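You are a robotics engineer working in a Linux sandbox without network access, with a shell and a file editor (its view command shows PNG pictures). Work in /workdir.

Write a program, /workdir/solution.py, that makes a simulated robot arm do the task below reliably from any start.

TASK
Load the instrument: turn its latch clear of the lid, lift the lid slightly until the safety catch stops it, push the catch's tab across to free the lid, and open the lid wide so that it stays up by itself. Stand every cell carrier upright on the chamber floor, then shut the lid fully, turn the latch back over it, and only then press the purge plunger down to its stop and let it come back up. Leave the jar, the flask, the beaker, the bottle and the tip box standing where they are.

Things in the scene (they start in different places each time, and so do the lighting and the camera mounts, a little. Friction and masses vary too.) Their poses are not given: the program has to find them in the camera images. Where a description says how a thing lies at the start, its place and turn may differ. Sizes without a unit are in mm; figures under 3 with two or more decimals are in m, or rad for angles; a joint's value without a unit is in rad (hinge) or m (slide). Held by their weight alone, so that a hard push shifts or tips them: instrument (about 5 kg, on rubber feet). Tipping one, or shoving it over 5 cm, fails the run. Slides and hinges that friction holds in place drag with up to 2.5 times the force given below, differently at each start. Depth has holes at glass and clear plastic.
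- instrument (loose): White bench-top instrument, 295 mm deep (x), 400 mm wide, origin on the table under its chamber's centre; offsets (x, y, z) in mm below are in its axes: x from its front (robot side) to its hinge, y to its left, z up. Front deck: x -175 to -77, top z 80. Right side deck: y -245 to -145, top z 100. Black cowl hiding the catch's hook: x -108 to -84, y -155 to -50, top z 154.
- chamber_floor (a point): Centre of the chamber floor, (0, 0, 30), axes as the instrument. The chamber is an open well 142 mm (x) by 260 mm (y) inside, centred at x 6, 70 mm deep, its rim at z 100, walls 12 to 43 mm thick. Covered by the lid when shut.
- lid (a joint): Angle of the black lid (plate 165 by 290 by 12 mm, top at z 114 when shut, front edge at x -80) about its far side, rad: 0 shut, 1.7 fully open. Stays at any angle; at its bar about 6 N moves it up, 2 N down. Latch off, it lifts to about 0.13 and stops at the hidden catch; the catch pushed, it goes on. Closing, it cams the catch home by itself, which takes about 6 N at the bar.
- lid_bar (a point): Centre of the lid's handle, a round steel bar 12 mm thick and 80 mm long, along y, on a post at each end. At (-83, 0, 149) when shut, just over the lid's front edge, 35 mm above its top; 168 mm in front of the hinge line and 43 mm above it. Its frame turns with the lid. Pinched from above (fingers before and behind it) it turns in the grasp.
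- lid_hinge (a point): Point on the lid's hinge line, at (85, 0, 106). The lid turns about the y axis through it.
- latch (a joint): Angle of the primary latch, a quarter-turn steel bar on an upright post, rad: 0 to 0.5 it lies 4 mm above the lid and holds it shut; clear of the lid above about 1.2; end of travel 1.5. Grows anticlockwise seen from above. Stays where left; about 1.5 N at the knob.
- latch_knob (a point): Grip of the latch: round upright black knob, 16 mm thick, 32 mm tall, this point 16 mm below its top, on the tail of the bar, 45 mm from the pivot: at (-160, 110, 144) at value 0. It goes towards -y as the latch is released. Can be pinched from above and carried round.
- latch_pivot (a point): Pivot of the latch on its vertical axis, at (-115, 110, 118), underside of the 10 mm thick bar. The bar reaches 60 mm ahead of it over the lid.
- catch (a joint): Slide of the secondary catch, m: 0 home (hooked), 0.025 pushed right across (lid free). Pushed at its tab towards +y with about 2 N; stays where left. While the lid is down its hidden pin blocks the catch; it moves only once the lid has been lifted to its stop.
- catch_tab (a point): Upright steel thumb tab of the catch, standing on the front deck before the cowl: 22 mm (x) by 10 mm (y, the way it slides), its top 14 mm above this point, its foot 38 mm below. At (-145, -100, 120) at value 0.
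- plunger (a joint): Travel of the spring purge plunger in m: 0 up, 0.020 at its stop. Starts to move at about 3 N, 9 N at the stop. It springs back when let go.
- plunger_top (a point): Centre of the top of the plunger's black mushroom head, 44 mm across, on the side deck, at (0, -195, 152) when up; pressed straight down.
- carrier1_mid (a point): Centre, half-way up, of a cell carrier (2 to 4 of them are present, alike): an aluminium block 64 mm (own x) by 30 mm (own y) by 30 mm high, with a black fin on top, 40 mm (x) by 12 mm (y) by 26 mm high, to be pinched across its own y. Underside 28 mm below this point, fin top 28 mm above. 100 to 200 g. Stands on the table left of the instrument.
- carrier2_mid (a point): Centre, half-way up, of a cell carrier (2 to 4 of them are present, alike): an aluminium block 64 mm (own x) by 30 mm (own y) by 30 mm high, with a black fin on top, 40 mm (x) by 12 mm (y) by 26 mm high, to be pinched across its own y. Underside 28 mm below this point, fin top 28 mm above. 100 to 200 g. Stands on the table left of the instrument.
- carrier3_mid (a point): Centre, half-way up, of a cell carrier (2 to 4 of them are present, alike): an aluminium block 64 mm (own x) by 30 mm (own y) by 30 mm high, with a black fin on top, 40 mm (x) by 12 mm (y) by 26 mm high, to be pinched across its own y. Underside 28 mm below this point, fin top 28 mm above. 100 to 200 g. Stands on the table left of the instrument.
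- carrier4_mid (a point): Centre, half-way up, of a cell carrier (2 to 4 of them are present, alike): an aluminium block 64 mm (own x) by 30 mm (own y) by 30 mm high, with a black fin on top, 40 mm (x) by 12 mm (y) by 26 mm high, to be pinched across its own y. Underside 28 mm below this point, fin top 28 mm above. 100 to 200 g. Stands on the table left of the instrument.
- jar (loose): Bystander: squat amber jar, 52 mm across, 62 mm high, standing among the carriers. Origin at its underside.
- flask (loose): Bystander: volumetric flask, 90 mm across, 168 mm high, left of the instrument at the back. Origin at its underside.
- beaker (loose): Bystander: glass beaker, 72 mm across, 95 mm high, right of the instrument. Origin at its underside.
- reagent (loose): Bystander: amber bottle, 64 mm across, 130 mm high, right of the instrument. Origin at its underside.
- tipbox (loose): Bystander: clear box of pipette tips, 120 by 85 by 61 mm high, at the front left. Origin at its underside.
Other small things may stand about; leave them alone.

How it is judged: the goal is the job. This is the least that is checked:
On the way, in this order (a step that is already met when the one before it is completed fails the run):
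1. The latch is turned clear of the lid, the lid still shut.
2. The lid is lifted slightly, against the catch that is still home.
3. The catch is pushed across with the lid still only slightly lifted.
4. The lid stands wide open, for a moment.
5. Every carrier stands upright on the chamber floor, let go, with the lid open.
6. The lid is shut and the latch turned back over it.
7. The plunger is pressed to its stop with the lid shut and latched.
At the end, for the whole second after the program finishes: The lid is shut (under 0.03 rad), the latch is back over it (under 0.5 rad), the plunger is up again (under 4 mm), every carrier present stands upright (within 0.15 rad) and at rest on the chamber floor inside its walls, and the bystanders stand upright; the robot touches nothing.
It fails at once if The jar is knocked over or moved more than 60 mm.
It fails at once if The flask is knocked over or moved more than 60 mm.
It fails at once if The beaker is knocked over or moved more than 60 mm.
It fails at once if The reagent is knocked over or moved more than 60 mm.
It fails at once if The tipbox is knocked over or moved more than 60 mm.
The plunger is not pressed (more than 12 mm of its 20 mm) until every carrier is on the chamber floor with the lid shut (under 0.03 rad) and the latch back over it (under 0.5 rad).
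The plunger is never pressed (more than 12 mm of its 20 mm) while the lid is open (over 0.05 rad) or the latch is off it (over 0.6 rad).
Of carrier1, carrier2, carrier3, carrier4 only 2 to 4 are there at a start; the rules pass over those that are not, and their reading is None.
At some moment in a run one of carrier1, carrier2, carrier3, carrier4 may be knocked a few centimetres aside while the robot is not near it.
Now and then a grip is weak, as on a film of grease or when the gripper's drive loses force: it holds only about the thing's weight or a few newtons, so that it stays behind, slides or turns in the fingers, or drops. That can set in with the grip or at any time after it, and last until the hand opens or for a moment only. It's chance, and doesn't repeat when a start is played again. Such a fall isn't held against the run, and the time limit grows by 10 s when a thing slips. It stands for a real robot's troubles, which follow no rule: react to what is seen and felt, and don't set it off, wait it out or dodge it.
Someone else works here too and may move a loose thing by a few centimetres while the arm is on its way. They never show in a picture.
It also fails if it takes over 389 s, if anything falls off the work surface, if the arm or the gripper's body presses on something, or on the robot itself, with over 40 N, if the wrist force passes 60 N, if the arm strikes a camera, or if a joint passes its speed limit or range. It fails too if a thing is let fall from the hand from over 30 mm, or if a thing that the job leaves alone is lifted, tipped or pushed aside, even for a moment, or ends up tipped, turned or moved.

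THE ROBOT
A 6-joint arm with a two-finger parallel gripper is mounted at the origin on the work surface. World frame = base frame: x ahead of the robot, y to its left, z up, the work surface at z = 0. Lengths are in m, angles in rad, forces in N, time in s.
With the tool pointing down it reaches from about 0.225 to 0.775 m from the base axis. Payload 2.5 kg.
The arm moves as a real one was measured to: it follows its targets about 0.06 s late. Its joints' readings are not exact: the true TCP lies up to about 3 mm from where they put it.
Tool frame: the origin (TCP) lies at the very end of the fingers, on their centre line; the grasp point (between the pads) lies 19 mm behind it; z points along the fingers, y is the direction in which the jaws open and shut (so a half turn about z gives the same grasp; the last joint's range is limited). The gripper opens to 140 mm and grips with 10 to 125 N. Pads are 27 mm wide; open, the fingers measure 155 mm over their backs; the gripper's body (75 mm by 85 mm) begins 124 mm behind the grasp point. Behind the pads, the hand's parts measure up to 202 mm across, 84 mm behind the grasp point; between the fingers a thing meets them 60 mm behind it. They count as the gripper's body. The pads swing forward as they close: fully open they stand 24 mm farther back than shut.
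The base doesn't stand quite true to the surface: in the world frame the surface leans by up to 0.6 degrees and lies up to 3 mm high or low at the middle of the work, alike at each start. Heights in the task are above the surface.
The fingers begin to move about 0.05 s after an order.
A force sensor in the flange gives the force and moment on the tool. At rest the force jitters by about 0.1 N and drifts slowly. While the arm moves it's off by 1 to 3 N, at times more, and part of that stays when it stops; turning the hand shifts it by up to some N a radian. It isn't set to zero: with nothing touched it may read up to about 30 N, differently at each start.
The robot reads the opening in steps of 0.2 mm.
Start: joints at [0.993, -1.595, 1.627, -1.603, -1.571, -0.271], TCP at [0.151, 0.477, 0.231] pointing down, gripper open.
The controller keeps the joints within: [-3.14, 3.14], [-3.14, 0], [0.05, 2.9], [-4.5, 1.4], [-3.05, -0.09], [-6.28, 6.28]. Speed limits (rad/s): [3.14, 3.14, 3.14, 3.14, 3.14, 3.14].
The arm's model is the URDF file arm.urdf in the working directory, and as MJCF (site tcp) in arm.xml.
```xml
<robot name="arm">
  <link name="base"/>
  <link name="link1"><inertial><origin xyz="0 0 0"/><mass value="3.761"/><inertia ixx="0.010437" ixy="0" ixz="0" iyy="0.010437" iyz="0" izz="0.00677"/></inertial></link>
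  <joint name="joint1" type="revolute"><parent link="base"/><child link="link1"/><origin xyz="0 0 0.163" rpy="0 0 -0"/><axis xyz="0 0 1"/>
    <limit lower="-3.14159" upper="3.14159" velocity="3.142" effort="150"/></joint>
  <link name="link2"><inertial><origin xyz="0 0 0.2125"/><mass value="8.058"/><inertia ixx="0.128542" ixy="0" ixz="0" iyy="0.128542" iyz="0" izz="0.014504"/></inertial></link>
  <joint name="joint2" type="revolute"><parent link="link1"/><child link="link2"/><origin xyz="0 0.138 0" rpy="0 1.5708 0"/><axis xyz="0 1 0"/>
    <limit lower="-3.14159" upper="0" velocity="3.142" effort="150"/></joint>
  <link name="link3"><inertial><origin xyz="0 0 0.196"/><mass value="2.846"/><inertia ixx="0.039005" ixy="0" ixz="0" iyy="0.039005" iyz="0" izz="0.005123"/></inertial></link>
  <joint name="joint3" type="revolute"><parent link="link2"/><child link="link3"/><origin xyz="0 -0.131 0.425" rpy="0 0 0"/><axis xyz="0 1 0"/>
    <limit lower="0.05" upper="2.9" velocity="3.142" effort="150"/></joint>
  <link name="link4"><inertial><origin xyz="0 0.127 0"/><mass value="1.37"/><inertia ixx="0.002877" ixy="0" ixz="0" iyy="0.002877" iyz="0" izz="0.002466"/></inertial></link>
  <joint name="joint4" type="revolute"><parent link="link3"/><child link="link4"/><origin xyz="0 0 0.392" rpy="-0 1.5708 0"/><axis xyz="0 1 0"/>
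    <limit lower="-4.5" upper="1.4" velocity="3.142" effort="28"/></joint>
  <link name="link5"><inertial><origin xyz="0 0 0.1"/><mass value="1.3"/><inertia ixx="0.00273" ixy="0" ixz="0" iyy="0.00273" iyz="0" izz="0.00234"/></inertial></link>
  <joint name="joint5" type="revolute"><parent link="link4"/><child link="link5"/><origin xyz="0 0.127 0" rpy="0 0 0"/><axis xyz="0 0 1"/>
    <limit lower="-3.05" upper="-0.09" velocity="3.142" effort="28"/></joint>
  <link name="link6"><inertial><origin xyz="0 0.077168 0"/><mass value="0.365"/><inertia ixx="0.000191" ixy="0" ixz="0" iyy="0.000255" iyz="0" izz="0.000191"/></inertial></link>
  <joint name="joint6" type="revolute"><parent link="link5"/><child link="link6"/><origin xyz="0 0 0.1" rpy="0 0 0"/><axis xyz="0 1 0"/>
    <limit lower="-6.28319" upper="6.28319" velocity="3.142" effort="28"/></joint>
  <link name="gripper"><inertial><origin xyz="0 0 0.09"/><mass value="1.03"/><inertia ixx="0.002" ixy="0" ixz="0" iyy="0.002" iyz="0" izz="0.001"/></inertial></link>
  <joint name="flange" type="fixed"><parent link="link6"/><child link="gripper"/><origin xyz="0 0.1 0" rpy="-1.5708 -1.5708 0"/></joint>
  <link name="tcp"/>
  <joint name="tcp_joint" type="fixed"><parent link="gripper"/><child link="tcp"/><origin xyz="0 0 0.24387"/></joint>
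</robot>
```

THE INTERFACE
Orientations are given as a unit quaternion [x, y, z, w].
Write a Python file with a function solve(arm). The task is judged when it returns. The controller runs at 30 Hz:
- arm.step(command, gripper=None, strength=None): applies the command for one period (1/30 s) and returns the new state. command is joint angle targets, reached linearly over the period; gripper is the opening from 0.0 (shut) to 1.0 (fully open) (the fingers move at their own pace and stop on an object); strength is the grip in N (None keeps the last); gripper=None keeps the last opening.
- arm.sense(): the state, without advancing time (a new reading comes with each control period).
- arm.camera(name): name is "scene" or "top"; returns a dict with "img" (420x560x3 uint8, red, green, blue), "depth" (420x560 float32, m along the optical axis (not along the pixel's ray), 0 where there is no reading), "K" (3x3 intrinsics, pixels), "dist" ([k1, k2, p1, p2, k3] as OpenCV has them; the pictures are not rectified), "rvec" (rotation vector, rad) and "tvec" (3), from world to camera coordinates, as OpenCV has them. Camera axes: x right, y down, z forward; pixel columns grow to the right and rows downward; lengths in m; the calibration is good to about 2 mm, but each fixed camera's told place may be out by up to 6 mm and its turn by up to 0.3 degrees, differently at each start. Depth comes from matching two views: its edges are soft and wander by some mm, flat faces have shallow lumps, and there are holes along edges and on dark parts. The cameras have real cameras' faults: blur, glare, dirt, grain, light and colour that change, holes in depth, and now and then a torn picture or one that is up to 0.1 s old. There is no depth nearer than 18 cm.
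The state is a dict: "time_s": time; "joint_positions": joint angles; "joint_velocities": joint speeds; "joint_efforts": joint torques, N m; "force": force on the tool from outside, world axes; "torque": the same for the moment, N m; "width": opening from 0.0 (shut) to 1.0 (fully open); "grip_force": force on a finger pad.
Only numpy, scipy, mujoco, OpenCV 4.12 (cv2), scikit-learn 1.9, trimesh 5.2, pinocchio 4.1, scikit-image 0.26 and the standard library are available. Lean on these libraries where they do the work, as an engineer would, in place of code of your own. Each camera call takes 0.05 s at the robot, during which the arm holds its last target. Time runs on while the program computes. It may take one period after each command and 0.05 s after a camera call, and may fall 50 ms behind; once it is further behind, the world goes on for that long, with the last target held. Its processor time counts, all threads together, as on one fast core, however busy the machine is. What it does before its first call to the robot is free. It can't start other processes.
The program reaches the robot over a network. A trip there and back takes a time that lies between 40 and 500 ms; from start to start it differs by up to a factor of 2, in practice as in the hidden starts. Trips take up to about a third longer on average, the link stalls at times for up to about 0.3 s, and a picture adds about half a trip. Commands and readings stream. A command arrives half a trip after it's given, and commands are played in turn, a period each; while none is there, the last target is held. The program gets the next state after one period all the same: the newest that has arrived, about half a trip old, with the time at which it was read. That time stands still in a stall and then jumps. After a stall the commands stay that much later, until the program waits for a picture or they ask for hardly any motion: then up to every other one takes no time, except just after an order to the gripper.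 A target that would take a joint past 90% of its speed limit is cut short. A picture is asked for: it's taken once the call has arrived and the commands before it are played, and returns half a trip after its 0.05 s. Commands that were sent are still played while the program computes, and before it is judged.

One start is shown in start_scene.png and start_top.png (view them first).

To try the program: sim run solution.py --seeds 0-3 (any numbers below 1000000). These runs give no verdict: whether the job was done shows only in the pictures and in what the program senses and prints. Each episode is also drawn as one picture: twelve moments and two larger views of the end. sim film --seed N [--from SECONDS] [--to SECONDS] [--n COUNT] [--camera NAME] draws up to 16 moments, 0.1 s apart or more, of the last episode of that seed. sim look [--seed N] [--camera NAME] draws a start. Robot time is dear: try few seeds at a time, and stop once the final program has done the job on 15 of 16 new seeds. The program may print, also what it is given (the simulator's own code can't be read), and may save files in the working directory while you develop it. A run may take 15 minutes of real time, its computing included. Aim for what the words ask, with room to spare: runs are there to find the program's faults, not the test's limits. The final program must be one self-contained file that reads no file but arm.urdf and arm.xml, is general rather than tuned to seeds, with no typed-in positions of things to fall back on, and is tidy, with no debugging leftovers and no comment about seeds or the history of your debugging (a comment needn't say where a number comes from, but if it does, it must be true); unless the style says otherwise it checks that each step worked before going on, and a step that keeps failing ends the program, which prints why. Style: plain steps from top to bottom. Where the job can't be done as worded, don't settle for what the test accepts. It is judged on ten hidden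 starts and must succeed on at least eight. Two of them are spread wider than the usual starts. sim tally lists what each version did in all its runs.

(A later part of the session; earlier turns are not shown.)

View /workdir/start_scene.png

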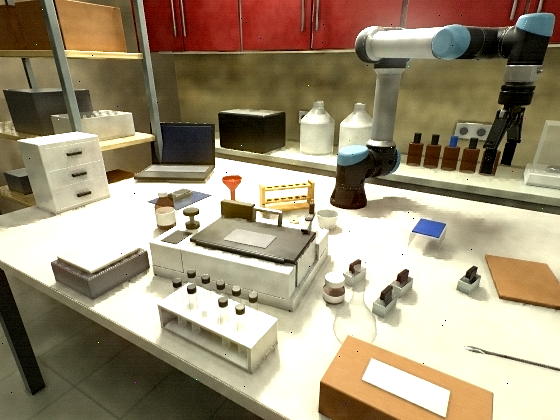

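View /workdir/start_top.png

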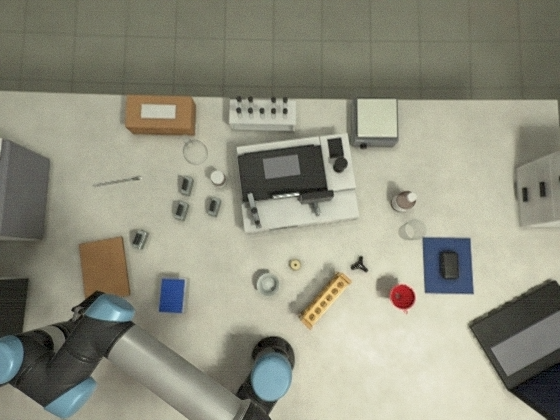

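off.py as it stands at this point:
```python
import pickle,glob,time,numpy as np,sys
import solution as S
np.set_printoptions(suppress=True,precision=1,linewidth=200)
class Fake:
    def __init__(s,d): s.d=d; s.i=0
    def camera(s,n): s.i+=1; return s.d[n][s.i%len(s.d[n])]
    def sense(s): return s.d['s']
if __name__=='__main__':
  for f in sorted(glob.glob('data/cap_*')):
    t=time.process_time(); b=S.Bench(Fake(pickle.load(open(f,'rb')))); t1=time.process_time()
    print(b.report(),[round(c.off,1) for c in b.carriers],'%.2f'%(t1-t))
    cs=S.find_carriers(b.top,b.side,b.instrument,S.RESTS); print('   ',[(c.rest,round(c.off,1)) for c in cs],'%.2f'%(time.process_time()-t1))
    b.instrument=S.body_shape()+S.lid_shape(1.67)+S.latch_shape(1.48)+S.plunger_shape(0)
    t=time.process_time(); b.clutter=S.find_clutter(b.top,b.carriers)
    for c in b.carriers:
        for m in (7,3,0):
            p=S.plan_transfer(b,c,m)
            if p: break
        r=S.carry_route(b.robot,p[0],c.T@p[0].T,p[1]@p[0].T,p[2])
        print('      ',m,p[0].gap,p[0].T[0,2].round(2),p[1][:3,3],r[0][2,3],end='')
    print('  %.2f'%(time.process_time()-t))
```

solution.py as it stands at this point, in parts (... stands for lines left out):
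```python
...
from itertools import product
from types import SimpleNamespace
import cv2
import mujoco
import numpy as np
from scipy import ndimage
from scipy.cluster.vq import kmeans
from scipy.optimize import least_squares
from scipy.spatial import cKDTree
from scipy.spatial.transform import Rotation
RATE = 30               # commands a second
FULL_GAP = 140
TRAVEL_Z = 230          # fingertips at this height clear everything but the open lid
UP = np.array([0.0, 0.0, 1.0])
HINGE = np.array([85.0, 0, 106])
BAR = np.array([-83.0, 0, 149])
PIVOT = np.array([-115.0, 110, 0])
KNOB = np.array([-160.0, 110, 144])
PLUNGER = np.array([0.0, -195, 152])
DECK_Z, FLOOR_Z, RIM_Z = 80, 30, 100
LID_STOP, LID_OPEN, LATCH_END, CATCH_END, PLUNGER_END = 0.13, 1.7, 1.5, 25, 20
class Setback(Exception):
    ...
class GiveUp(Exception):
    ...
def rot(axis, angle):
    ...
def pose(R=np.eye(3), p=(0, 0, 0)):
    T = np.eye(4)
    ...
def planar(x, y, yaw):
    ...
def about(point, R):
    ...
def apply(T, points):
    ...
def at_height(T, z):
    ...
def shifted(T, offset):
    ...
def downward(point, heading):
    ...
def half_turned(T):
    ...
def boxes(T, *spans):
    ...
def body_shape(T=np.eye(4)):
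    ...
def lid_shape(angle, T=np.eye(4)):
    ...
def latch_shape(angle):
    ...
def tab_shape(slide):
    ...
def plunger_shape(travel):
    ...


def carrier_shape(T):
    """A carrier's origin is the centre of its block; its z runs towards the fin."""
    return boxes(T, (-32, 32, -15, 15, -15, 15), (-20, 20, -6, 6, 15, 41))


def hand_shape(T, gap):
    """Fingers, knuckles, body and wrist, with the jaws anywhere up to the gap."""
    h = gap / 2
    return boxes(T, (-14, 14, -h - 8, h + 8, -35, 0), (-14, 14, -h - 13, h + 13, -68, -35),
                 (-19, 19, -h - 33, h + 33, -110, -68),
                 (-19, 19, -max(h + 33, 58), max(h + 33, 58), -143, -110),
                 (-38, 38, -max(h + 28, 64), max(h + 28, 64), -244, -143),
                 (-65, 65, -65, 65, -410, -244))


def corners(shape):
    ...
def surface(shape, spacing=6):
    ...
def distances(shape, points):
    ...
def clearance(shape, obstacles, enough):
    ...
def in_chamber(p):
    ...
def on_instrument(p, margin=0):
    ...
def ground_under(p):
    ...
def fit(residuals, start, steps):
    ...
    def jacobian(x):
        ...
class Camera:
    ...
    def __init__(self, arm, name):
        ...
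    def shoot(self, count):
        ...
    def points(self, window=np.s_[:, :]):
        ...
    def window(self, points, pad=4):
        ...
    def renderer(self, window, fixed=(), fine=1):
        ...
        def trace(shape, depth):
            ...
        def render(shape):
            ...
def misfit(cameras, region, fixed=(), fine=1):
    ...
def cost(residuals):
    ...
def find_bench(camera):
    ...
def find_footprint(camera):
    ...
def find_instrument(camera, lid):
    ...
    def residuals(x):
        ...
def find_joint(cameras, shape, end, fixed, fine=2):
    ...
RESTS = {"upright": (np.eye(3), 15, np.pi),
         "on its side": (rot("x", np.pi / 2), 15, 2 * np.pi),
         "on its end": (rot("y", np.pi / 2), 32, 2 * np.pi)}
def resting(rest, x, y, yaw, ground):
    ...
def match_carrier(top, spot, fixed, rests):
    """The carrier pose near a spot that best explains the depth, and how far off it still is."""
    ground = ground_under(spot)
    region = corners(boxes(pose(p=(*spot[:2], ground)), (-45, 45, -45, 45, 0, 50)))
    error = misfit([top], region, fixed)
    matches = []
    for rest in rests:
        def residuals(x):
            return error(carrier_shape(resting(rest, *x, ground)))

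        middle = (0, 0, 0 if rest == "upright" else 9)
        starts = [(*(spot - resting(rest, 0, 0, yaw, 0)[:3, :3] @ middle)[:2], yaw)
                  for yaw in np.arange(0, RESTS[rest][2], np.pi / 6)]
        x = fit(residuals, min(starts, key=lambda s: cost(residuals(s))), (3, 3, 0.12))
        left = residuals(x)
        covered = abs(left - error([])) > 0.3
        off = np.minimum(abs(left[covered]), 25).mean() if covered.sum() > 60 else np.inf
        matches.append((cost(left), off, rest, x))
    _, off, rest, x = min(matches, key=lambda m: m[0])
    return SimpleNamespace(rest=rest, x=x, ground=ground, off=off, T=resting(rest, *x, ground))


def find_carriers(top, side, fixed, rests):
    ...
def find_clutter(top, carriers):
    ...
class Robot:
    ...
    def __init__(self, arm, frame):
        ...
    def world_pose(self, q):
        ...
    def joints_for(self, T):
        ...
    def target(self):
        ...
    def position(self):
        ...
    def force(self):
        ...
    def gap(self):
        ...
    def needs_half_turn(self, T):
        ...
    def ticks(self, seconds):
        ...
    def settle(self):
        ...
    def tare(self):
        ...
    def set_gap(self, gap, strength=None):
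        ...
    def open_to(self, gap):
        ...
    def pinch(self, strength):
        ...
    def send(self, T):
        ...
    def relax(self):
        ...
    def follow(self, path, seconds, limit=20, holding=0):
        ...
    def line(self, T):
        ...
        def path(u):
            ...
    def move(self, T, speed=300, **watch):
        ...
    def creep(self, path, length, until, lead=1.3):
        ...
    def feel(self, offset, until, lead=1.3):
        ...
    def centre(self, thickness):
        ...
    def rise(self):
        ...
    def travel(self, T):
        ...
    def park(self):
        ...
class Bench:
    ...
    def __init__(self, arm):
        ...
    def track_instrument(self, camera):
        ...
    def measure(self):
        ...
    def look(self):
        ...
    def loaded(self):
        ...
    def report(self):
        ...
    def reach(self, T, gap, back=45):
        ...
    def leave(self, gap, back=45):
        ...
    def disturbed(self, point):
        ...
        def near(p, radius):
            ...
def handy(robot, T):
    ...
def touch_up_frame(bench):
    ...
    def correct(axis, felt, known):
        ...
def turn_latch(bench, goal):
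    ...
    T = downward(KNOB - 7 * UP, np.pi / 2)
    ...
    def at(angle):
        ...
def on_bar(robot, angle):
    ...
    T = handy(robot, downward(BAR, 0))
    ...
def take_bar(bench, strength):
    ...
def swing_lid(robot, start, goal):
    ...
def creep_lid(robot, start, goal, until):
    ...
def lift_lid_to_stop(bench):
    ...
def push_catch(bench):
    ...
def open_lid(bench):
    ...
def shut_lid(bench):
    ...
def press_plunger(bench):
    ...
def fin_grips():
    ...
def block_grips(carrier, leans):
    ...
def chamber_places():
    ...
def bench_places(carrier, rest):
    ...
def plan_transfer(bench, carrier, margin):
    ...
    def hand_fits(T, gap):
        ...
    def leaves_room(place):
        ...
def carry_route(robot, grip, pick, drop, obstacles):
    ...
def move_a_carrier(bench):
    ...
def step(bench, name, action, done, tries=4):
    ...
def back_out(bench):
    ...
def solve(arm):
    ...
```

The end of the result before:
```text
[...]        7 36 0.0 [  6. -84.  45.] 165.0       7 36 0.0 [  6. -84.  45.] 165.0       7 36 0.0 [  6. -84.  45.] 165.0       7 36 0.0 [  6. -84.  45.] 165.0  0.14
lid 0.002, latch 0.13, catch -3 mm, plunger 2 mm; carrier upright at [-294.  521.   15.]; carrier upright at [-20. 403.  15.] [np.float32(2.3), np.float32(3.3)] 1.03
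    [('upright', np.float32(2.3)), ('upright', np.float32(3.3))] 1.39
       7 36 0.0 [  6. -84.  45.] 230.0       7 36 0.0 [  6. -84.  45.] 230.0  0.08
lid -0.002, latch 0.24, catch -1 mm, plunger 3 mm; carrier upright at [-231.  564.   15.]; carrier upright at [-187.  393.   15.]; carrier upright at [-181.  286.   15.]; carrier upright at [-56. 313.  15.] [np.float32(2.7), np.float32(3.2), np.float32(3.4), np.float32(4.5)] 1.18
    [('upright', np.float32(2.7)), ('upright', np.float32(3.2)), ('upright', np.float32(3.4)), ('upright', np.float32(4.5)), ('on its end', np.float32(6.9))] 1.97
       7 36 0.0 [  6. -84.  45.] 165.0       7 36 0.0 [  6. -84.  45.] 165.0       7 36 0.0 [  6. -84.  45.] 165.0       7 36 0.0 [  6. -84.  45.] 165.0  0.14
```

```bash
cd /workdir; python - <<'E'
s=open('solution.py').read()
s=s.replace('''def hand_shape(T, gap):''','''def jar_shape(x, y):
    return [box for yaw in (0, np.pi / 3, -np.pi / 3)
            for box in boxes(planar(x, y, yaw), (-22, 22, -13, 13, 0, 62))]


def hand_shape(T, gap):''')
s=s.replace('''    _, off, rest, x = min(matches, key=lambda m: m[0])
''','''    least, off, rest, x = min(matches, key=lambda m: m[0])
    if cost(error(jar_shape(*fit(lambda x: error(jar_shape(*x)), spot[:2], (3, 3))))) < least:
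        off = np.inf
''')
open('solution.py','w').write(s)
E
OMP_NUM_THREADS=1 python off.py | grep '^    \[' | sed 's/np.float32//g'
cat > dbg_tail.py <<'E'

import pickle as _pk, time as _tm, sys as _sys, traceback as _tb
_solve=solve
def solve(arm):
    L=[];P=[];B=[]
    np.set_printoptions(suppress=True,precision=1,linewidth=200)
    class A:
        def sense(s): return arm.sense()
        def camera(s,n): return arm.camera(n)
        def step(s,q,g=None,f=None):
            st=arm.step(q,g,f)
            if B and hasattr(B[0],'robot'):
                r=B[0].robot; fr=_sys._getframe(1); names=[]
                while fr and fr.f_code.co_name!='solve': names.append(fr.f_code.co_name); fr=fr.f_back
                L.append(('/'.join(n for n in names[::-1] if n not in('step','send','ticks','<lambda>','follow')),st['time_s'],np.array(q),st['joint_positions'],(st['force']-r.zero)@r.frame[:3,:3],st['width']*140,st['grip_force'],r.frame))
            return st
    m0=Bench.measure
    def m(s):
        if not B: B.append(s)
        m0(s); P.append((s.robot.state['time_s'],[(c.depth.astype(np.float32),c.T.copy(),c.K,c.dist) for c in s.cameras],s.robot.frame,s.carrier_count))
    Bench.measure=m
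    if '_hook' in globals(): _hook()
    try: _solve(A())
    except Exception: print(_tb.format_exc())
    n='logs/%d.pkl'%(_tm.time()*1000%1e9); print(n)
    _pk.dump((L,P),open(n,'wb'))
E
cat > lg.py <<'E'
import pickle,sys,numpy as np,re
import solution as S
np.set_printoptions(suppress=True,precision=1,linewidth=200)
class F:
    def sense(s): return {'joint_positions':np.zeros(6),'force':np.zeros(3)}
r=S.Robot(F(),np.eye(4))
L=pickle.load(open(sys.argv[1],'rb'))[0]; k=int(sys.argv[2]); t0,t1=(map(float,sys.argv[4:6]) if len(sys.argv)>4 else (0,1e9))
if k==0:
    import itertools
    for tag,g in itertools.groupby(L,lambda l:l[0]):
        g=list(g); Fm=max((l[4] for l in g),key=np.linalg.norm)
        if re.search(sys.argv[3],tag) and t0<g[0][1]<t1: print('%.1f %.1f'%(g[0][1],len(g)/30),tag,Fm,'%.1f'%g[-1][5])
else:
  for i,l in enumerate(L):
    if i%k==0 and re.search(sys.argv[3],l[0]) and t0<l[1]<t1:
        I=np.linalg.inv(l[7]); print(l[0][-28:],'%.2f'%l[1],(I@r.world_pose(l[2]))[:3,3],(I@r.world_pose(l[3]))[:3,3],l[4],'%.1f %.1f'%l[5:7])
E
mkdir -p logs; cat solution.py dbg_tail.py > dbg.py; time sim run dbg.py --seeds 0,2 --film
```

```text
    [('upright', (3.2)), ('upright', (3.6)), ('upright', (3.7))] 2.27
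    [('upright', (2.3)), ('upright', (3.1))] 0.46
    [('upright', (2.4)), ('upright', (2.4)), ('upright', (2.6)), ('upright', (2.6))] 0.44
    [('upright', (3.3)), ('upright', (3.3))] 1.67
    [('upright', (2.9)), ('upright', (2.9)), ('on its end', (7.2)), ('on its end', (7.6))] 1.64
    [('upright', (3.2)), ('upright', (3.5))] 0.51
    [('upright', (2.7)), ('upright', (3.5)), ('upright', (3.7))] 2.15
    [('upright', (2.4)), ('upright', (2.7)), ('upright', (2.9)), ('upright', (3.3))] 0.68
    [('upright', (3.0)), ('upright', (3.1)), ('upright', (3.6)), ('upright', (3.8))] 1.08
    [('upright', (2.6)), ('upright', (2.7)), ('upright', (2.7)), ('upright', (3.8))] 0.85
    [('upright', (2.3)), ('upright', (3.3))] 1.75
    [('upright', (2.7)), ('upright', (3.2)), ('upright', (3.4)), ('upright', (4.5))] 2.43
seed 0: ran (45.68 s, 1.52 s of it while the program computed)
  peaks (forces smoothed over 0.04 s; joint_speed as a share of its limit): {'wrist_N': 22.73, 'joint_speed': 0.54}
  printed:
    start: lid -0.003, latch 0.10, catch -1 mm, plunger 4 mm; carrier upright at [-145.  313.   15.]; carrier upright at [-114.  400.   15.]; carrier upright at [-282.  240.   15.]
      z corrected by -6.0 mm
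      x corrected by -2.7 mm
      y corrected by 0.2 mm
     32.5 s  find the instrument by touch: lid -0.001, latch 0.14, catch -1 mm, plunger 4 mm; carrier upright at [-282.  240.   15.]; carrier upright at [-115.  399.   15.]; carrier upright at [-145.  313.   15.]
      setback: the hand met a force of [-11.  10.   2.] N
    stopped: the hand met a force of [-17.  12.  -0.] N
    logs/228152474.pkl
seed 2: ran (187.06 s, 6.9 s of it while the program computed)
  peaks (forces smoothed over 0.04 s; joint_speed as a share of its limit): {'wrist_N': 26.24, 'joint_speed': 0.62}; upsets: ['carrier4 knocked at 56.8 s', 'carrier1 was moved 19 mm at 118.5 s']
  printed:
    start: lid 0.002, latch 0.14, catch 0 mm, plunger 1 mm; carrier upright at [-102.  471.   15.]; carrier upright at [-210.  279.   15.]; carrier upright at [-16. 349.  15.]; carrier upright at [-125.  213.   15.]
      z corrected by 1.5 mm
      x corrected by -2.6 mm
      y corrected by -0.9 mm
     29.6 s  find the instrument by touch: lid -0.000, latch 0.13, catch -1 mm, plunger 0 mm; carrier upright at [-103.  470.   15.]; carrier upright at [-125.  214.   15.]; carrier upright at [-210.  279.   15.]; carrier upright at [-16. 350.  15.]
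     42.0 s  release the latch: lid 0.001, latch 1.42, catch -1 mm, plunger 1 mm
     60.4 s  lift the lid to its stop: lid 0.129, latch 1.43, catch 2 mm, plunger 1 mm
     73.1 s  push the catch across: lid 0.126, latch 1.44, catch 26 mm, plunger 1 mm
     93.7 s  open the lid: lid 1.671, latch 1.40, catch 28 mm, plunger 1 mm; carrier upright at [-124.  213.   15.]; carrier upright at [-16. 350.  15.]; carrier upright at [-102.  471.   15.]; carrier upright at [-238.  309.   15.]
      set down 1.2 mm above the expected height
    114.3 s  load the carriers: lid 1.672, latch 1.42, catch 26 mm, plunger 0 mm; carrier upright at [-102.  471.   15.]; carrier upright at [  4. -84.  45.]; carrier upright at [-15. 350.  15.]; carrier upright at [-239.  309.   15.]
      set down 3.2 mm above the expected height
    134.7 s  load the carriers: lid 1.669, latch 1.40, catch 27 mm, plunger 0 mm; carrier upright at [-84. 464.  15.]; carrier upright at [  4. -85.  45.]; carrier upright at [-238.  309.   15.]; carrier upright at [  5. -23.  45.]
      set down 0.8 mm above the expected height
    157.4 s  load the carriers: lid 1.667, latch 1.40, catch 27 mm, plunger 0 mm; carrier upright at [-84. 464.  15.]; carrier upright at [  4. -84.  45.]; carrier upright at [  4. -22.  45.]; carrier upright at [ 5. 36. 45.]
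      setback: there is no room to grip a carrier
    160.7 s  load the carriers: lid 1.671, latch 1.40, catch 28 mm, plunger 0 mm; carrier upright at [-84. 463.  15.]; carrier upright at [  4. -85.  45.]; carrier upright at [  5. -23.  45.]; carrier upright at [ 5. 37. 45.]
      setback: there is no room to grip a carrier
    163.9 s  load the carriers: lid 1.672, latch 1.40, catch 26 mm, plunger 0 mm; carrier upright at [-84. 464.  15.]; carrier upright at [ 5. 35. 45.]; carrier upright at [  5. -85.  45.]; carrier upright at [  6. -22.  45.]
      setback: there is no room to grip a carrier
    167.0 s  load the carriers: lid 1.669, latch 1.39, catch 27 mm, plunger 1 mm; carrier upright at [-84. 464.  15.]; carrier upright at [  6. -22.  45.]; carrier upright at [  4. -84.  45.]; carrier upright at [ 5. 37. 45.]
      setback: there is no room to grip a carrier
    170.2 s  load the carriers: lid 1.674, latch 1.40, catch 27 mm, plunger 1 mm; carrier upright at [-84. 464.  15.]; carrier upright at [  5. -85.  45.]; carrier upright at [  5. -23.  45.]; carrier upright at [ 5. 37. 45.]
      setback: there is no room to grip a carrier
    173.4 s  load the carriers: lid 1.673, latch 1.40, catch 27 mm, plunger 0 mm; carrier upright at [-84. 464.  15.]; carrier upright at [  4. -85.  45.]; carrier upright at [  5. -22.  45.]; carrier upright at [ 4. 35. 45.]
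      setback: there is no room to grip a carrier
    176.6 s  load the carriers: lid 1.669, latch 1.40, catch 28 mm, plunger 0 mm; carrier upright at [  3. -86.  45.]; carrier upright at [-84. 464.  15.]; carrier upright at [ 5. 36. 45.]; carrier upright at [  5. -23.  45.]
      setback: there is no room to grip a carrier
    180.0 s  load the carriers: lid 1.673, latch 1.42, catch 27 mm, plunger 0 mm; carrier upright at [-84. 464.  15.]; carrier upright at [  5. -84.  45.]; carrier upright at [  4. -23.  45.]; carrier upright at [ 4. 36. 45.]
      setback: there is no room to grip a carrier
    183.2 s  load the carriers: lid 1.671, latch 1.40, catch 27 mm, plunger 0 mm; carrier upright at [-84. 464.  15.]; carrier upright at [  4. -84.  45.]; carrier upright at [  5. -22.  45.]; carrier upright at [ 5. 35. 45.]
      setback: there is no room to grip a carrier
    stopped: a pose is out of reach
    logs/228411094.pkl
seed 0 drawn, picture: /workdir/pics/film_15_0.png
seed 2 drawn, picture: /workdir/pics/film_15_2.png
2 run

real	5m36.049s
user	0m0.039s
sys	0m0.004s
```

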